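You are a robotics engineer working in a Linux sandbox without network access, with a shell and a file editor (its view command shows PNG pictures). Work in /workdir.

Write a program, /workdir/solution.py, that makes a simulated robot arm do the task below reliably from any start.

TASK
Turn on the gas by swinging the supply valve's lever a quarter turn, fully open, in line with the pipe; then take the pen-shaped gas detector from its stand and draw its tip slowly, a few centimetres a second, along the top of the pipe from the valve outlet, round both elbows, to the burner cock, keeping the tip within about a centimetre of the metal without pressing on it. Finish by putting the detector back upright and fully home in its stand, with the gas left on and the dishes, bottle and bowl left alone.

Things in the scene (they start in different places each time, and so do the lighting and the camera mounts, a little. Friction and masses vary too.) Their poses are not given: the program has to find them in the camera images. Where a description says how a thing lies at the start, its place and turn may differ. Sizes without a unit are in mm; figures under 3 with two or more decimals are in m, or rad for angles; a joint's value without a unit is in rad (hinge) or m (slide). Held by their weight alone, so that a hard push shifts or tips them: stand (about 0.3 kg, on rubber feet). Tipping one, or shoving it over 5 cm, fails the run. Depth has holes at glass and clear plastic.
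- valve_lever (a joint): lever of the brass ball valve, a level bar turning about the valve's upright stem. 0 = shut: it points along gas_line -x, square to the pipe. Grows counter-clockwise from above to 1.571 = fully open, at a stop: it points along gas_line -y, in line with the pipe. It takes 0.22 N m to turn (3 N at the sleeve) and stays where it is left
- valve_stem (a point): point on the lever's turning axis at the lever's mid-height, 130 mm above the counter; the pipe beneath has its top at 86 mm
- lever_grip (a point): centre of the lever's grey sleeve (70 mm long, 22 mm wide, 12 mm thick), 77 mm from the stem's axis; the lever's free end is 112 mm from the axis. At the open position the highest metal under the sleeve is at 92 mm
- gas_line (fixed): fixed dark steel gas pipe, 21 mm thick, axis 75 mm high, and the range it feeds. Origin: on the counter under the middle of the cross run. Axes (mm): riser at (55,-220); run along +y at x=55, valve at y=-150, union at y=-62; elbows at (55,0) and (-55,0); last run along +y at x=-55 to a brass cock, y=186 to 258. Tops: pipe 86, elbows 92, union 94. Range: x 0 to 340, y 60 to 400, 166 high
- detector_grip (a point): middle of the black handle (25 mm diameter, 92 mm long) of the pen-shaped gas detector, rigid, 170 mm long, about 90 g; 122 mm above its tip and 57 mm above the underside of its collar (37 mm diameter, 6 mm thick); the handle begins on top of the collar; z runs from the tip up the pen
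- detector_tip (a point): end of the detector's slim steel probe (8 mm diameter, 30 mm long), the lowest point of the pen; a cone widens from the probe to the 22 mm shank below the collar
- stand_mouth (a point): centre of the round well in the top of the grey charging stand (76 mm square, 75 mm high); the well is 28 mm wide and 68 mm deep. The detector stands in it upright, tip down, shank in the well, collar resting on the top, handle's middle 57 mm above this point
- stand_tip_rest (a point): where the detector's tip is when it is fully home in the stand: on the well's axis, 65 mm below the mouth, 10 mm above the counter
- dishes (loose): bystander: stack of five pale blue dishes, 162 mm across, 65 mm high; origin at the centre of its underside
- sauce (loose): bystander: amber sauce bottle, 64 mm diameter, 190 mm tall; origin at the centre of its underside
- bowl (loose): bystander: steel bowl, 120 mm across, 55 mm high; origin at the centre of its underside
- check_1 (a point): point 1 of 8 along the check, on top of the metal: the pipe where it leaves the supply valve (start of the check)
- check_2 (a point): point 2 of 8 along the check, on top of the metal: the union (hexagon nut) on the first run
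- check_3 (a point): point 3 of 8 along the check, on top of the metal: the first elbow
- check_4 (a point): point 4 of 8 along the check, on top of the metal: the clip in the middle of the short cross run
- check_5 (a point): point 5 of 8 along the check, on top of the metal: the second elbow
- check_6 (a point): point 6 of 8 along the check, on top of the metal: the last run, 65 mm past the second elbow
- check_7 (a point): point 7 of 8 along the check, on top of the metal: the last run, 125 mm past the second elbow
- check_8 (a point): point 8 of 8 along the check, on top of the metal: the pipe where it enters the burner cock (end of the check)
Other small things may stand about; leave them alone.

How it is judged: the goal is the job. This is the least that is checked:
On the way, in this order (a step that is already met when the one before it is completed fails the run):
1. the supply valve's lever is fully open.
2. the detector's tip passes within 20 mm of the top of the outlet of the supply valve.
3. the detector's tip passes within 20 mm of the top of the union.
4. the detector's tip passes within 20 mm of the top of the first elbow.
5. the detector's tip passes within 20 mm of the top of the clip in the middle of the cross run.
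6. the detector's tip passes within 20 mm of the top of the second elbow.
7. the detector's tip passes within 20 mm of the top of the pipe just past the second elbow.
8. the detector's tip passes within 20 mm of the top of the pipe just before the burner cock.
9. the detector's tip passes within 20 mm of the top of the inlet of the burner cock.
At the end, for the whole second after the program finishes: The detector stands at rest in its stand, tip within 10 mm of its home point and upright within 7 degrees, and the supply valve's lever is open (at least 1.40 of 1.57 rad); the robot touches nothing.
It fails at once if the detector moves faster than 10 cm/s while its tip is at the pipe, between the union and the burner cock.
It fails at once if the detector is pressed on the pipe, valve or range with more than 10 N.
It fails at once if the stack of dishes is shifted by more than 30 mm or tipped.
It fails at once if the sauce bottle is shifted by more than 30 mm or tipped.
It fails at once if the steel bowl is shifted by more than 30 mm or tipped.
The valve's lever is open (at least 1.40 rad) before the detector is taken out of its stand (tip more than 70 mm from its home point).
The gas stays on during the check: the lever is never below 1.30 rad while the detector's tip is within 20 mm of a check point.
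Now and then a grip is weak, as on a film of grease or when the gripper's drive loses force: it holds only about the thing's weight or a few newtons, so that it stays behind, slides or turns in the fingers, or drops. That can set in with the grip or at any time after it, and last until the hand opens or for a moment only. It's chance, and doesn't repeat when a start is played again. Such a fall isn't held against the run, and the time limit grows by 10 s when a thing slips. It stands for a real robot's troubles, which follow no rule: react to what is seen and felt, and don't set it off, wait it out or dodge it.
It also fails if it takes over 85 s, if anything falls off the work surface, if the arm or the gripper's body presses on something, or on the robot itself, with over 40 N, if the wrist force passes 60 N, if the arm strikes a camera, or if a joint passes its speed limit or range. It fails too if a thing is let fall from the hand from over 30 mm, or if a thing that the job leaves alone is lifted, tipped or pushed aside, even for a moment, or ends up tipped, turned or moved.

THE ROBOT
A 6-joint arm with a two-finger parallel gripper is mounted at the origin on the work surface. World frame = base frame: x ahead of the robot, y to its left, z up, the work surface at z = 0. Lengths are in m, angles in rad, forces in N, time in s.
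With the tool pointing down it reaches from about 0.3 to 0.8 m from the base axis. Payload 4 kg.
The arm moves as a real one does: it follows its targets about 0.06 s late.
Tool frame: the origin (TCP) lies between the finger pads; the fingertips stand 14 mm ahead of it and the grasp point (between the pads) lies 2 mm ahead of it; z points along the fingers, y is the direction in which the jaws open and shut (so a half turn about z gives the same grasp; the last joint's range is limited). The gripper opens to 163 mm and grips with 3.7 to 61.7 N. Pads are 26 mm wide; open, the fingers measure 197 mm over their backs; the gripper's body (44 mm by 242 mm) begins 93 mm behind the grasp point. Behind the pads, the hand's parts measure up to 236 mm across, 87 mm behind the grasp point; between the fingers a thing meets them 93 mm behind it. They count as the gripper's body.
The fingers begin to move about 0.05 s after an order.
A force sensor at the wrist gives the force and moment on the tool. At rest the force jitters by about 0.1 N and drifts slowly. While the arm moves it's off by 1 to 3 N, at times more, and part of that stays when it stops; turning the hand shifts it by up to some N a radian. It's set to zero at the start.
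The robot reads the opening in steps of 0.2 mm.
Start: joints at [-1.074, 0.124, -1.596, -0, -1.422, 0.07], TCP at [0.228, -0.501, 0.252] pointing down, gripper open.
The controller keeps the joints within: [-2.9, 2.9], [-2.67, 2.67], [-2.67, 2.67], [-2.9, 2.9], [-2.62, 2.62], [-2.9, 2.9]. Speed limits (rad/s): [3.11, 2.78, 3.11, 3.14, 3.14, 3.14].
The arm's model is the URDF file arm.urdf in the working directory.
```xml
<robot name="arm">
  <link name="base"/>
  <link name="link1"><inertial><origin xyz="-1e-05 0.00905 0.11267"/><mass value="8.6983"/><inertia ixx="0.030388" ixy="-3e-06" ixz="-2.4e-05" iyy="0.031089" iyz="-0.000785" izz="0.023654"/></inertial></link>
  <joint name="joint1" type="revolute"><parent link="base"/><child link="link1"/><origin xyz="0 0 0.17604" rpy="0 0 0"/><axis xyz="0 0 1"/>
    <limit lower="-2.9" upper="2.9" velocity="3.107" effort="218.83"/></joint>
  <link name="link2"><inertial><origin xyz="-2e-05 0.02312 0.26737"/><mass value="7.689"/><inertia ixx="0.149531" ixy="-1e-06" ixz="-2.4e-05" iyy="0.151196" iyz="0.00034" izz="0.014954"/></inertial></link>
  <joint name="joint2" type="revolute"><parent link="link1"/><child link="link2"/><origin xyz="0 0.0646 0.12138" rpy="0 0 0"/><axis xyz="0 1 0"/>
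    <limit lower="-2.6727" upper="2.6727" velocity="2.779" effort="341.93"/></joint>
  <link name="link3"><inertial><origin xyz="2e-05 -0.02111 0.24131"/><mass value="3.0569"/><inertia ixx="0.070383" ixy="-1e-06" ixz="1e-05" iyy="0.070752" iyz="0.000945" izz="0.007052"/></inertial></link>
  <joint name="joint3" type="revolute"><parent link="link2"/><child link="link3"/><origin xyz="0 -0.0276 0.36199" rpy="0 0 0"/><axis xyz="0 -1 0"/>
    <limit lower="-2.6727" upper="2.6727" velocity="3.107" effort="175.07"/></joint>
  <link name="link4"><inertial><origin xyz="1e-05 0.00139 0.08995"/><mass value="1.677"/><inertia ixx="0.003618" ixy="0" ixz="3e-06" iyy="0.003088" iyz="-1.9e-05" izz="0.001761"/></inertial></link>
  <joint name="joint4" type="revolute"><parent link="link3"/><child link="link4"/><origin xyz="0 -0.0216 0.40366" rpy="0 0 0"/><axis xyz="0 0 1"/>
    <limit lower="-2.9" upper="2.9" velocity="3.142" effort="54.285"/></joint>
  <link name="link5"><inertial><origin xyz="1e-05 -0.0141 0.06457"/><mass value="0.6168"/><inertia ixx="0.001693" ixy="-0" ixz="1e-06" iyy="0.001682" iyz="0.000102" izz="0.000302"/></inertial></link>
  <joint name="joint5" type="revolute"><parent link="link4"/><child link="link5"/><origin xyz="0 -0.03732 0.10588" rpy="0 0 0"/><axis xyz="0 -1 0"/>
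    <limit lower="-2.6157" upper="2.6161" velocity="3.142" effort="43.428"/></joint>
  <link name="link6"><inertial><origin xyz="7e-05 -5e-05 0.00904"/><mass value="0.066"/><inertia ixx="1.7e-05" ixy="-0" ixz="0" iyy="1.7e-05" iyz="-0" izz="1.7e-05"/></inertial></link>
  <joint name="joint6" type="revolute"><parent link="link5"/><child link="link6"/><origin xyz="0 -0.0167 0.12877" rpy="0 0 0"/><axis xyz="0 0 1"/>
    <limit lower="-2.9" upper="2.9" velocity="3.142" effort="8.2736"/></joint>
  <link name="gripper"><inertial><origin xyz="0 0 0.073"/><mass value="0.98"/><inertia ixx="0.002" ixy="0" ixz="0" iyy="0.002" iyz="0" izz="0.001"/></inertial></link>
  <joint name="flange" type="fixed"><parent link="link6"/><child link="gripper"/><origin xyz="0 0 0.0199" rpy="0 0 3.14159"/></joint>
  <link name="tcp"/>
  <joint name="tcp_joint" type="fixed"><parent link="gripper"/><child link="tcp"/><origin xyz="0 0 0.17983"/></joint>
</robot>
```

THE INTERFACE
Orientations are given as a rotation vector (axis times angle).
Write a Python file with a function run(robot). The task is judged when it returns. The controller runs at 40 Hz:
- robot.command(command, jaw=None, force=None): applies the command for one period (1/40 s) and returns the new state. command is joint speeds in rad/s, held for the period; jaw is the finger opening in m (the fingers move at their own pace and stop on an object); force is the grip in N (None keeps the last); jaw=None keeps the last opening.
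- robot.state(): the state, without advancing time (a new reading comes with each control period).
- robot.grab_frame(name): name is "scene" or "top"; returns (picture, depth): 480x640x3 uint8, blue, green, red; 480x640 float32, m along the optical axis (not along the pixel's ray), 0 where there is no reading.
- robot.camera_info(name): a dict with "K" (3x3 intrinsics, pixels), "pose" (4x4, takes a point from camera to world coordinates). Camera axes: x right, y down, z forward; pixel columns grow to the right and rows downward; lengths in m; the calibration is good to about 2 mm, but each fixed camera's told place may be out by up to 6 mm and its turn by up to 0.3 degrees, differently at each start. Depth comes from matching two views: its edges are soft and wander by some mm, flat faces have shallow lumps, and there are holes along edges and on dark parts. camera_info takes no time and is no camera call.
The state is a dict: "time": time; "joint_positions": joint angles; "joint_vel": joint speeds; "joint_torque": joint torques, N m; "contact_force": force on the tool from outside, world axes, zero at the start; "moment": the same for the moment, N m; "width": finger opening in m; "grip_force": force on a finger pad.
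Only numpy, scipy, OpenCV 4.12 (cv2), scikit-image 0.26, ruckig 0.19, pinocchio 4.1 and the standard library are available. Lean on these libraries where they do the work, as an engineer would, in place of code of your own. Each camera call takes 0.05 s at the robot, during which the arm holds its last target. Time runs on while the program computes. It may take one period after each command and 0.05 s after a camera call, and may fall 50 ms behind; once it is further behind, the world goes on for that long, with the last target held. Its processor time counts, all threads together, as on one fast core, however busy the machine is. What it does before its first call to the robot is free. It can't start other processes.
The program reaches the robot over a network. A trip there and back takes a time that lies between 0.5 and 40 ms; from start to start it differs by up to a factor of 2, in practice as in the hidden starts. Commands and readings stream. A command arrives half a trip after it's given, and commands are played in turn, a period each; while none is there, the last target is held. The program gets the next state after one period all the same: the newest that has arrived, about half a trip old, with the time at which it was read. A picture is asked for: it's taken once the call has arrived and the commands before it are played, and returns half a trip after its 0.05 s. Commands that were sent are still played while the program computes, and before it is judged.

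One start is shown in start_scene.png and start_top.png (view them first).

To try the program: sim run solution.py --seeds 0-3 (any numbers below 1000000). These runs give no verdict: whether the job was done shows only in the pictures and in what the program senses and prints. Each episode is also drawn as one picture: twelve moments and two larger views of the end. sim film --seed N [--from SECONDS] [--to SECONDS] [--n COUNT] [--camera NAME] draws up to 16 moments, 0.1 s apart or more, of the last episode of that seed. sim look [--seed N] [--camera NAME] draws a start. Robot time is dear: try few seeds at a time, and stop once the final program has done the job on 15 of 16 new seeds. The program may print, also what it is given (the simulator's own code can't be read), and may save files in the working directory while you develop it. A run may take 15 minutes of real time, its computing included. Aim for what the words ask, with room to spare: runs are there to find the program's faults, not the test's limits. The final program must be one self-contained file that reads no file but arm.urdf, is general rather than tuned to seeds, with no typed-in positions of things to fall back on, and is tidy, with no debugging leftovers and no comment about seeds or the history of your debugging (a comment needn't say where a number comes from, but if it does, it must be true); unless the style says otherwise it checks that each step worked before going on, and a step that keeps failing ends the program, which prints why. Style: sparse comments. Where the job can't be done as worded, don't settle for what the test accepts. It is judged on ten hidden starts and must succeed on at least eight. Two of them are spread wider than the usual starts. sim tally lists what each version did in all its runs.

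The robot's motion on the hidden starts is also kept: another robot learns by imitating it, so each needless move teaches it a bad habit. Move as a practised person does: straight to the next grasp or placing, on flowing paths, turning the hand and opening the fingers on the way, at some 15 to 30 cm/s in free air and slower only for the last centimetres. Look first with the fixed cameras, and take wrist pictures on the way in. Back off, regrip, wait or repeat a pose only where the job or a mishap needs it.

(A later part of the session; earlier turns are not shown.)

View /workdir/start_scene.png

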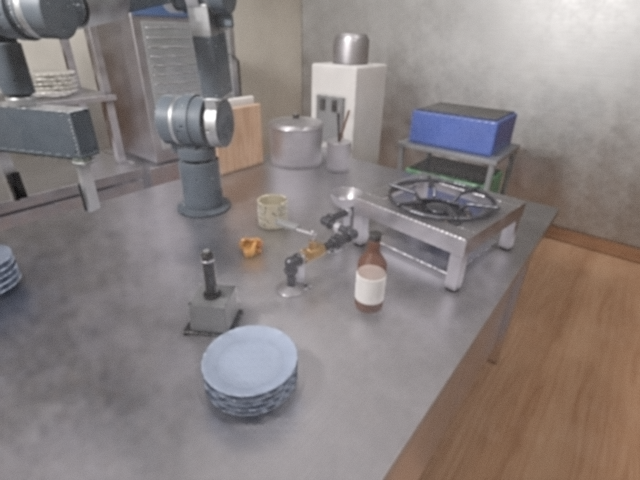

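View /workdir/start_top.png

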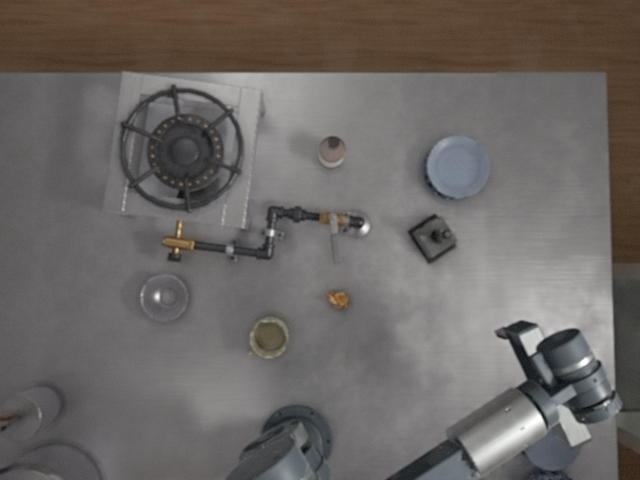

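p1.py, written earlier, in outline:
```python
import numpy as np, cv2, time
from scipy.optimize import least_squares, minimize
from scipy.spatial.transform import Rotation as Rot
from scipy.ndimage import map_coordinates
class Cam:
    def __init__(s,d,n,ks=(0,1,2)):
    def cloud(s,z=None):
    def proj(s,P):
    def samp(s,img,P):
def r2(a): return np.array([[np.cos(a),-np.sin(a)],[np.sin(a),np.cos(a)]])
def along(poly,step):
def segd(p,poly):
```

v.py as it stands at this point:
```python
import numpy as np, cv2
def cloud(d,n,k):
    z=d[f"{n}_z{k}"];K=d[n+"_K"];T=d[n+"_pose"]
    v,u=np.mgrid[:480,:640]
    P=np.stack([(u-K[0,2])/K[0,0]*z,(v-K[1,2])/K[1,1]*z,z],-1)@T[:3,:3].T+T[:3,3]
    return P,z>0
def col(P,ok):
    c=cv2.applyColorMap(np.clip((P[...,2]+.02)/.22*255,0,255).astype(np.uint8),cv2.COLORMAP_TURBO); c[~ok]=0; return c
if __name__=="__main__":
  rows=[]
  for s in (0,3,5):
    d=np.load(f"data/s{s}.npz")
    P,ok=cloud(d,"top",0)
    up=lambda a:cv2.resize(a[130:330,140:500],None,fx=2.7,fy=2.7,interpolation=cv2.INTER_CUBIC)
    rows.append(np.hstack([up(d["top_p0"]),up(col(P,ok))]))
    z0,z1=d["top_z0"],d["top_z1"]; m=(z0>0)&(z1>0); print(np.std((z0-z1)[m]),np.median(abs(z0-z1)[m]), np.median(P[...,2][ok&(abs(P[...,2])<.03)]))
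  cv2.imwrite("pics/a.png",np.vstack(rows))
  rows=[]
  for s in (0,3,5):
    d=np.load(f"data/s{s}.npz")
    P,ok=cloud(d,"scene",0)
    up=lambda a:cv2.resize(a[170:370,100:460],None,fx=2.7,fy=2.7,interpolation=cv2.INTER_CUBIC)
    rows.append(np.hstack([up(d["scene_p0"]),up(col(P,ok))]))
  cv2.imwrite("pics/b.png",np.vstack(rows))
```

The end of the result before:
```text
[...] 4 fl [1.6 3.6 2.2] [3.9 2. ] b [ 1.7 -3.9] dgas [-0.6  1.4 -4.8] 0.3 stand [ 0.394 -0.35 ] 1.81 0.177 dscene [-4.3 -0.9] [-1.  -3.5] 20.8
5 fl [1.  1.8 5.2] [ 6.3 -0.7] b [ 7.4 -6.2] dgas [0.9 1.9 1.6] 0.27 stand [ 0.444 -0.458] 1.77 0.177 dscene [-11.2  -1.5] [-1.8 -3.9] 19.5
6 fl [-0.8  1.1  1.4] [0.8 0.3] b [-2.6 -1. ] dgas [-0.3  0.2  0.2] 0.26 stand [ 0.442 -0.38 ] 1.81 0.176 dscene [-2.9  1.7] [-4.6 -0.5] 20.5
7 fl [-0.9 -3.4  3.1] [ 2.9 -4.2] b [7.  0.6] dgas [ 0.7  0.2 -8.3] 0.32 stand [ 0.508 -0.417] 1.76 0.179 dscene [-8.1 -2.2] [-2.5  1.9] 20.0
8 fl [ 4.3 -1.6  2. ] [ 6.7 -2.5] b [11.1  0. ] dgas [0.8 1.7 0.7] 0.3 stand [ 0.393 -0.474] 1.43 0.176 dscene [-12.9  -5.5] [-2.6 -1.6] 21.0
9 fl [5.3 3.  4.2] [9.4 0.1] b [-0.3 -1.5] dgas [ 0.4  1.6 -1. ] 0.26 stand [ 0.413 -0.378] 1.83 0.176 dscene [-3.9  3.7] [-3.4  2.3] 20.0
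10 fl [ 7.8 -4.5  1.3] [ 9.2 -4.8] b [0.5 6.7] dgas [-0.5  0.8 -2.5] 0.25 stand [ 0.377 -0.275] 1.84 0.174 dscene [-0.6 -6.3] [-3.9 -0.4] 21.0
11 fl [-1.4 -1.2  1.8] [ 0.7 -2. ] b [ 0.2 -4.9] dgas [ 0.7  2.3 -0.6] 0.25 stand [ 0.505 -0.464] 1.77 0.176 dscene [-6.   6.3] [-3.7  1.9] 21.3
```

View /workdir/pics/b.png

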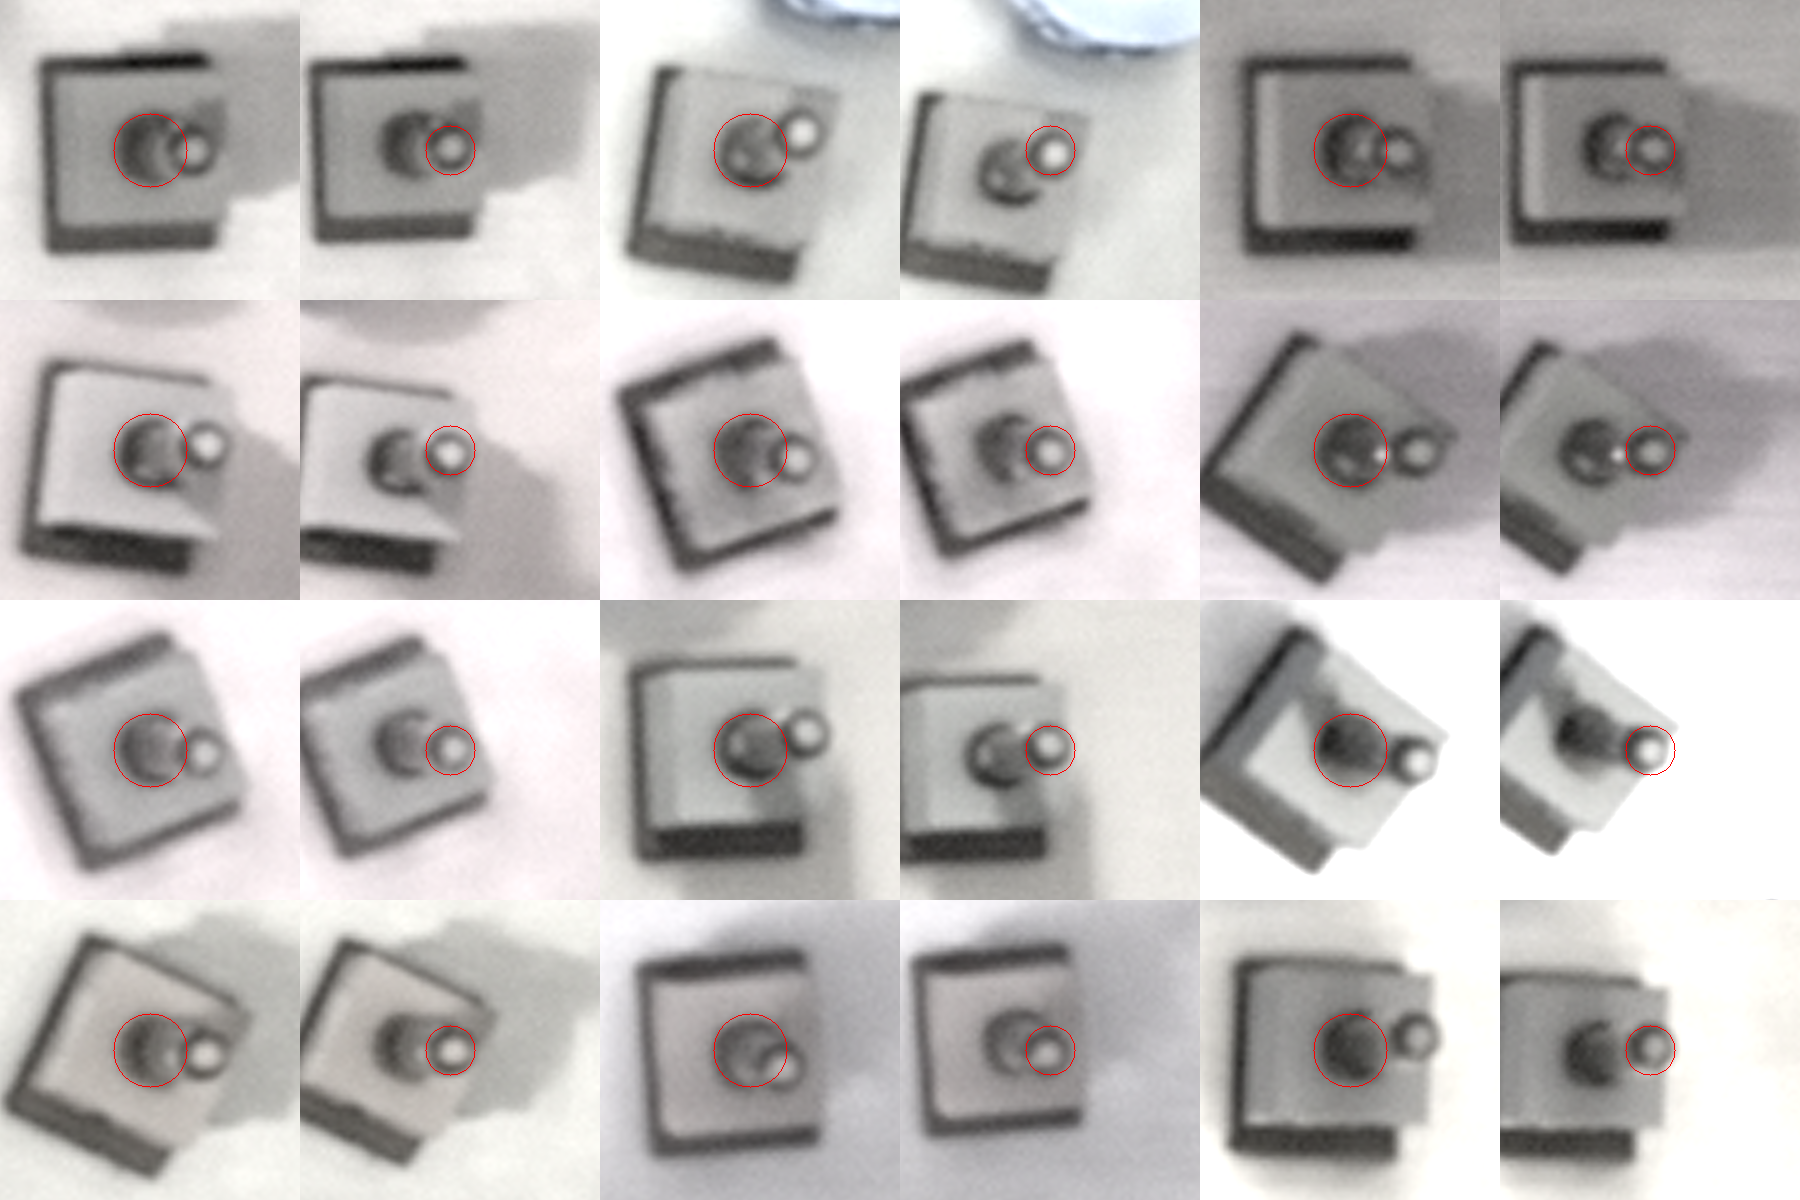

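```bash
cd /workdir; cat > v1.py <<'E'
import cv2
import numpy as np
import pinocchio as pin
from ruckig import InputParameter, Ruckig, Trajectory
from scipy.ndimage import gaussian_filter1d
from scipy.optimize import least_squares
from scipy.spatial.transform import Rotation
import p1, p2
DT=1/40
UP=np.array([0,0,1.])
MODEL=pin.buildModelFromUrdf("arm.urdf"); DATA=MODEL.createData(); TCP=MODEL.getFrameId("tcp")
def fk(q):
    pin.framesForwardKinematics(MODEL,DATA,q); m=DATA.oMf[TCP]; return m.translation.copy(),m.rotation.copy()
def ik(q,p,R,steps=3):
    for _ in range(steps):
        p0,R0=fk(q); J=pin.computeFrameJacobian(MODEL,DATA,q,TCP,pin.LOCAL_WORLD_ALIGNED)
        q=q+J.T@np.linalg.solve(J@J.T+1e-5*np.eye(6),np.r_[p-p0,pin.log3(R@R0.T)])
    return q
def down(yaw):
    y=np.array([np.cos(yaw),np.sin(yaw),0]); return np.c_[np.cross(y,-UP),y,-UP]
def profile(L,v,a=.9,j=6.):
    i=InputParameter(1); i.target_position=[L]; i.max_velocity=[v]; i.max_acceleration=[a]; i.max_jerk=[j]
    t=Trajectory(1); Ruckig(1).calculate(i,t)
    return np.array([t.at_time(x)[0][0] for x in np.arange(DT,t.duration+DT,DT)])/L
def flow(p,R,legs):
    t=0;parts=[];a,A=p,R
    for b,B,v,blend in legs:
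        w=pin.log3(B@A.T); L=max(np.linalg.norm(b-a),np.linalg.norm(w)*v/1.4,1e-5); s=profile(L,v)
        parts.append((t,s,b-a,w)); t+=np.searchsorted(s,1-blend/L-1e-9)+1; a,A=b,B
    for k in range(max(t0+len(s) for t0,s,_,_ in parts)):
        a,A=p,R
        for t0,s,d,w in parts:
            if k>=t0:
                f=s[min(k-t0,len(s)-1)]; a=a+f*d; A=pin.exp3(f*w)@A
        yield a,A
class Arm:
    def __init__(s,r):
        s.r=r; s.s=r.state(); s.q=np.array(s.s["joint_positions"]); s.p,s.R=fk(s.q)
    def step(s,p,R,jaw=None,force=None):
        q=ik(s.q,p,R); s.s=s.r.command((q-s.q)/DT,jaw=jaw,force=force); s.q,s.p,s.R=q,p,R
    def go(s,legs,**k):
        for p,R in flow(s.p,s.R,legs): s.step(p,R,**k)
    def hold(s,n,**k):
        for _ in range(n): s.step(s.p,s.R,**k)
def run(robot):
    mark=robot.mark
    d={}
    for n in ("top","scene"):
        i=robot.camera_info(n); d[n+"_K"]=i["K"]; d[n+"_pose"]=i["pose"]
        for k in range(3): d[f"{n}_p{k}"],d[f"{n}_z{k}"]=robot.grab_frame(n)
    top=p1.Cam(d,"top"); p2.prep(top)
    a=np.radians(np.arange(-105,56,2.)); N=np.c_[np.cos(a),np.sin(a),0*a]
    t,w=p2.edges(top,N*.0915,N,.014); f=least_squares(lambda c:N[:,:2]@c-t,[0,0],loss="cauchy",f_scale=.0007).x
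    top.T[:2,3]-=f
    g,_=p2.gasc(top,p1.gas(top)[0]); c=p2.stand(top)[0]
    G=lambda x,y,z:np.r_[p1.r2(g[2])@(x,y)+g[:2],z]
    stem=G(.055,-.15,.13); Q=top.cloud(); D=(Q[:,:2]-stem[:2])@p1.r2(g[2]); r=np.hypot(*D.T)
    m=(abs(Q[:,2]-.134)<.012)&(r>.05)&(r<.11)&(D[:,0]<.01)&(D[:,1]<.03); th=np.arctan2(-D[m,1],-D[m,0]).mean()
    print("flange",f,"gas",g,"stem",stem,"th",th,"pen",c)
    arm=Arm(robot); y0=np.arctan2(arm.R[1,1],arm.R[0,1]); print("yaw0",y0)
    yaw=g[2]+th+np.pi/2; yaw=y0+(yaw-y0+np.pi/2)%np.pi-np.pi/2
    u=lambda a:-np.array([np.cos(g[2]+a),np.sin(g[2]+a),0]); 
    P=stem+.08*u(th); R=down(yaw)
    mark("approach")
    arm.go([(np.r_[P[:2],.22],R,.28,.05),(P+.025*UP,R,.2,.003),(P,R,.06,0)],jaw=.046,force=15)
    mark("close"); arm.hold(4); F0=arm.s["contact_force"].copy(); arm.hold(20,jaw=0)
    mark("turn"); S=stem.copy(); H0=fk(arm.s["joint_positions"])[0]
    end=np.pi/2-.06
    angs=np.r_[th+(end-th)*profile((end-th)*.08,.09,.3,3),np.arange(end,np.pi/2+.2,.15*DT)]
    for a in angs:
        F=arm.s["contact_force"]-F0; fr=F@u(a); ft=F@u(a+np.pi/2)
        S+=u(a)*fr*.0003*DT
        arm.step(S+.08*u(a),down(yaw+a-th))
        if a>end and ft<-9: break
    arm.hold(8); H1=fk(arm.s["joint_positions"])[0]
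    e=u(np.pi/2); D=H0-H1; r0=-(D@D)/(2*D@e); print("a",a,"S-stem",(S-stem)*1e3,"r0",r0,"touch stem err",(H1-r0*e-stem)*1e3)
    mark("release"); arm.hold(8,jaw=.044)
    R=arm.R; P=np.r_[c,.134]
    arm.go([(np.r_[arm.p[:2],.225],R,.25,.05),(np.r_[c,.225],R,.28,.015),(P+.02*UP,R,.2,.003),(P,R,.06,0)])
    mark("grip"); arm.hold(20,jaw=0,force=15)
    def snap():
        arm.hold(4); robot.grab_frame("scene"); robot.grab_frame("scene"); robot.grab_frame("top")
    snap()
    pts=np.array([(55,-116,97),(55,-100,93),(55,-90,94),(55,-76,100),(55,-48,100),(55,-30,98),(55,0,98),(28,0,98),(15,0,95),(-15,0,95),(-28,0,98),(-55,0,98),(-55,30,98),(-55,45,93),(-55,170,93),(-55,183,96)])/1e3
    W=np.array([G(*p) for p in pts])+.124*UP
    mark("lift"); arm.go([(P+.16*UP,R,.2,.05),(np.r_[W[0,:2],.294],R,.25,.02),(W[0]+.03*UP,R,.15,0)]); snap()
    arm.go([(W[0],R,.04,0)]); snap(); mark("scan")
    s=np.r_[0,np.cumsum(np.linalg.norm(np.diff(W,axis=0),axis=1))]; t=np.arange(-.01,s[-1]+.01,.03*DT)
    for p in gaussian_filter1d(np.array([np.interp(t,s,w) for w in W.T]).T,4,axis=0,mode="nearest"): arm.step(p,R)
    mark("end"); snap()
    arm.go([(W[-1]+.035*UP,R,.05,.003),(np.r_[W[-1,:2],.294],R,.15,.02),(np.r_[c,.294],R,.28,.03),(P+.085*UP,R,.2,0)]); snap()
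    mark("insert"); arm.go([(P+.015*UP,R,.07,.002),(P,R,.03,0)]); arm.hold(4)
    mark("open"); arm.hold(10,jaw=.05); arm.go([(P+.1*UP,R,.2,0)]); snap()
E
cat > rec.py <<'E'
import numpy as np, pickle
class Rec:
    def __init__(s,r): s.r=r; s.log=[]; s.frames=[]; s.marks=[]; s.last=r.state()
    def mark(s,n): s.marks.append((n,s.last["time"]))
    def state(s): s.last=s.r.state(); return s.last
    def camera_info(s,n): return s.r.camera_info(n)
    def command(s,c,jaw=None,force=None):
        s.last=s.r.command(c,jaw=jaw,force=force); s.log.append((np.array(c),jaw,dict(s.last))); return s.last
    def grab_frame(s,n):
        f=s.r.grab_frame(n); s.frames.append((n,dict(s.r.state()),f)); return f
def record(robot,fn):
    r=Rec(robot)
    try: fn(r)
    finally:
        info={n:robot.camera_info(n) for n in ("top","scene")}
        h=int(abs(np.array(info["top"]["pose"])).sum()*1e6)%100000
        print("rec",h,"t",r.last["time"],r.marks)
        pickle.dump(dict(log=r.log,frames=r.frames,marks=r.marks,info=info),open(f"data/r{h}.pkl","wb"))
E
cat > t1.py <<'E'
import sys; sys.path.insert(0,".")
import rec, v1
def run(robot): rec.record(robot,v1.run)
E
time sim run t1.py --seeds 0-1
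```

```text
seed 0: ran (38.35 s, 0.38 s of it while the program computed)
  peaks (forces smoothed over 0.04 s; joint_speed as a share of its limit): {'wrist_N': 25.17, 'joint_speed': 0.41}
  printed:
    flange [0.00647503 0.00011934] gas [ 0.51254121  0.03250128 -0.24559517] stem [ 0.52942077 -0.12636999  0.13      ] th 0.2162007115462046 pen [ 0.42509276 -0.31777435]
    yaw0 -2.714800936080257
    a 1.6457963267948936 S-stem [-0.49677739 -1.30845777  0.        ] r0 0.0830070364829321 touch stem err [ 2.72565413  0.63661448 -0.24646984]
    rec 63151 t 36.7083 [('approach', 0.8583), ('close', 3.6833), ('turn', 4.2833), ('release', 6.9833), ('grip', 9.4583), ('lift', 10.0583), ('scan', 14.2833), ('end', 28.9833), ('insert', 33.3583), ('open', 35.4833)]
seed 1: ran (40.39 s, 0.4 s of it while the program computed)
  peaks (forces smoothed over 0.04 s; joint_speed as a share of its limit): {'wrist_N': 24.43, 'joint_speed': 0.4}
  printed:
    flange [-0.00342574  0.00205363] gas [0.57958593 0.15169759 0.10110786] stem [0.64944539 0.00801511 0.13      ] th 0.09961906716514131 pen [ 0.58544029 -0.34760064]
    yaw0 -2.714802195049956
    a 1.623296326794894 S-stem [-0.10773936  0.67510883  0.        ] r0 0.08122417853504883 touch stem err [ 0.96564935  0.16598641 -0.6636643 ]
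    rec 97526 t 38.7083 [('approach', 0.8083), ('close', 4.2083), ('turn', 4.8083), ('release', 7.4583), ('grip', 10.4583), ('lift', 11.0583), ('scan', 15.825), ('end', 30.5167), ('insert', 35.3583), ('open', 37.4833)]
seed 0 drawn, picture: /workdir/pics/film_14_0.png
seed 1 drawn, picture: /workdir/pics/film_14_1.png
2 run

real	0m40.377s
user	0m0.026s
sys	0m0.006s
```

View /workdir/pics/film_14_0.png

```bash
cd /workdir; python -c "import matplotlib; print(matplotlib.__version__)"; cat > pl.py <<'E'
import pickle,sys,numpy as np,cv2
from v1 import fk
def plot(h,t0=0,t1=1e9):
    d=pickle.load(open(f"data/r{h}.pkl","rb")); L=[l for l in d["log"] if t0<=l[2]["time"]<=t1]
    t=np.array([l[2]["time"] for l in L]); g=lambda k:np.array([l[2][k] for l in L])
    P=np.array([fk(q)[0] for q in g("joint_positions")])
    sp=np.r_[0,np.linalg.norm(np.diff(P,axis=0),axis=1)*40]
    F=g("contact_force")
    rows=[("F",F),("Fclip",F.clip(-3,3)),("M",g("moment").clip(-.3,.3)),("w,grip",np.c_[g("width").clip(0,.05)*1e3,g("grip_force")]),("z,v",np.c_[P[:,2],sp])]
    W,H=1800,230; out=[]
    for n,Y in rows:
        im=np.full((H,W,3),255,np.uint8); lo,hi=Y.min(),Y.max(); X=lambda x:(x-t[0])/(t[-1]-t[0])*(W-60)+55
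        for v in np.linspace(lo,hi,7):
            y=int(H-10-(v-lo)/(hi-lo)*(H-20)); cv2.line(im,(55,y),(W,y),(225,)*3); cv2.putText(im,"%.2f"%v,(0,y+4),0,.4,(0,0,0))
        for x in range(int(t[0])+1,int(t[-1])+1): cv2.putText(im,str(x),(int(X(x)),H-2),0,.35,(0,0,0))
        for m,tm in d["marks"]: cv2.line(im,(int(X(tm)),0),(int(X(tm)),H),(180,)*3); cv2.putText(im,m,(int(X(tm)),25),0,.4,(0,0,0))
        for y,c in zip(Y.T,[(0,0,255),(0,160,0),(255,0,0)]):
            cv2.polylines(im,[np.c_[X(t),H-10-(y-lo)/(hi-lo)*(H-20)].astype(np.int32)],False,c,1,cv2.LINE_AA)
        cv2.putText(im,n,(60,12),0,.5,(0,0,0)); out.append(im)
    return np.vstack(out)
if __name__=="__main__":
    cv2.imwrite("pics/a.png",plot(sys.argv[1],*map(float,sys.argv[2:])))
E
python pl.py 63151; cp pics/a.png pics/b.png; python pl.py 97526
cat > fr.py <<'E'
import pickle,sys,numpy as np,cv2
from v1 import fk
rows=[]
for h in sys.argv[1:]:
  d=pickle.load(open(f"data/r{h}.pkl","rb")); A=[];B=[]
  for n,s,(p,z) in d["frames"][6::3]:
    K,T=d["info"][n]["K"],d["info"][n]["pose"]; P=fk(s["joint_positions"])[0]-(0,0,.05)
    c=(P-T[:3,3])@T[:3,:3]; u,v=(c[:2]/c[2]*K[0,0]+K[:2,2]).astype(int)
    cr=lambda a:cv2.resize(a[v-55:v+55,u-38:u+38],None,fx=4,fy=4,interpolation=cv2.INTER_CUBIC)
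    zc=cv2.applyColorMap(np.clip((z-c[2]+.08)/.25*255,0,255).astype(np.uint8),cv2.COLORMAP_TURBO); zc[z==0]=0
    A.append(cr(p));B.append(cr(zc))
  rows+=[np.hstack(A),np.hstack(B)]
cv2.imwrite("pics/c.png",np.vstack(rows))
E
python fr.py 63151 97526
```

View /workdir/pics/a.png

View /workdir/pics/b.png

View /workdir/pics/c.png

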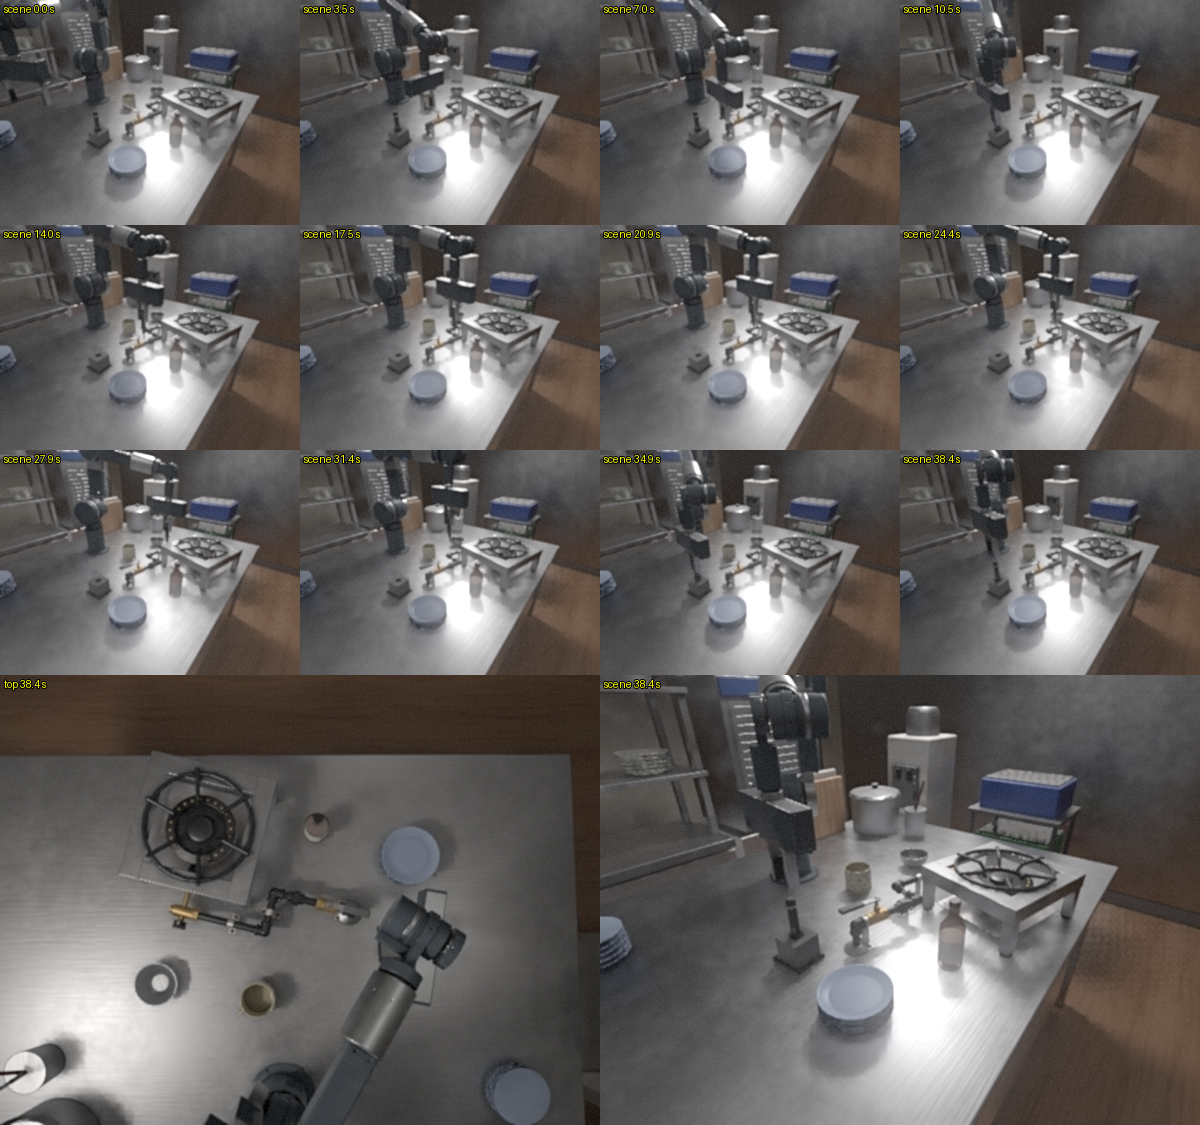

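```text
Traceback (most recent call last):
  File "<string>", line 1, in <module>
    import matplotlib; print(matplotlib.__version__)
    ^^^^^^^^^^^^^^^^^
ModuleNotFoundError: No module named 'matplotlib'
```

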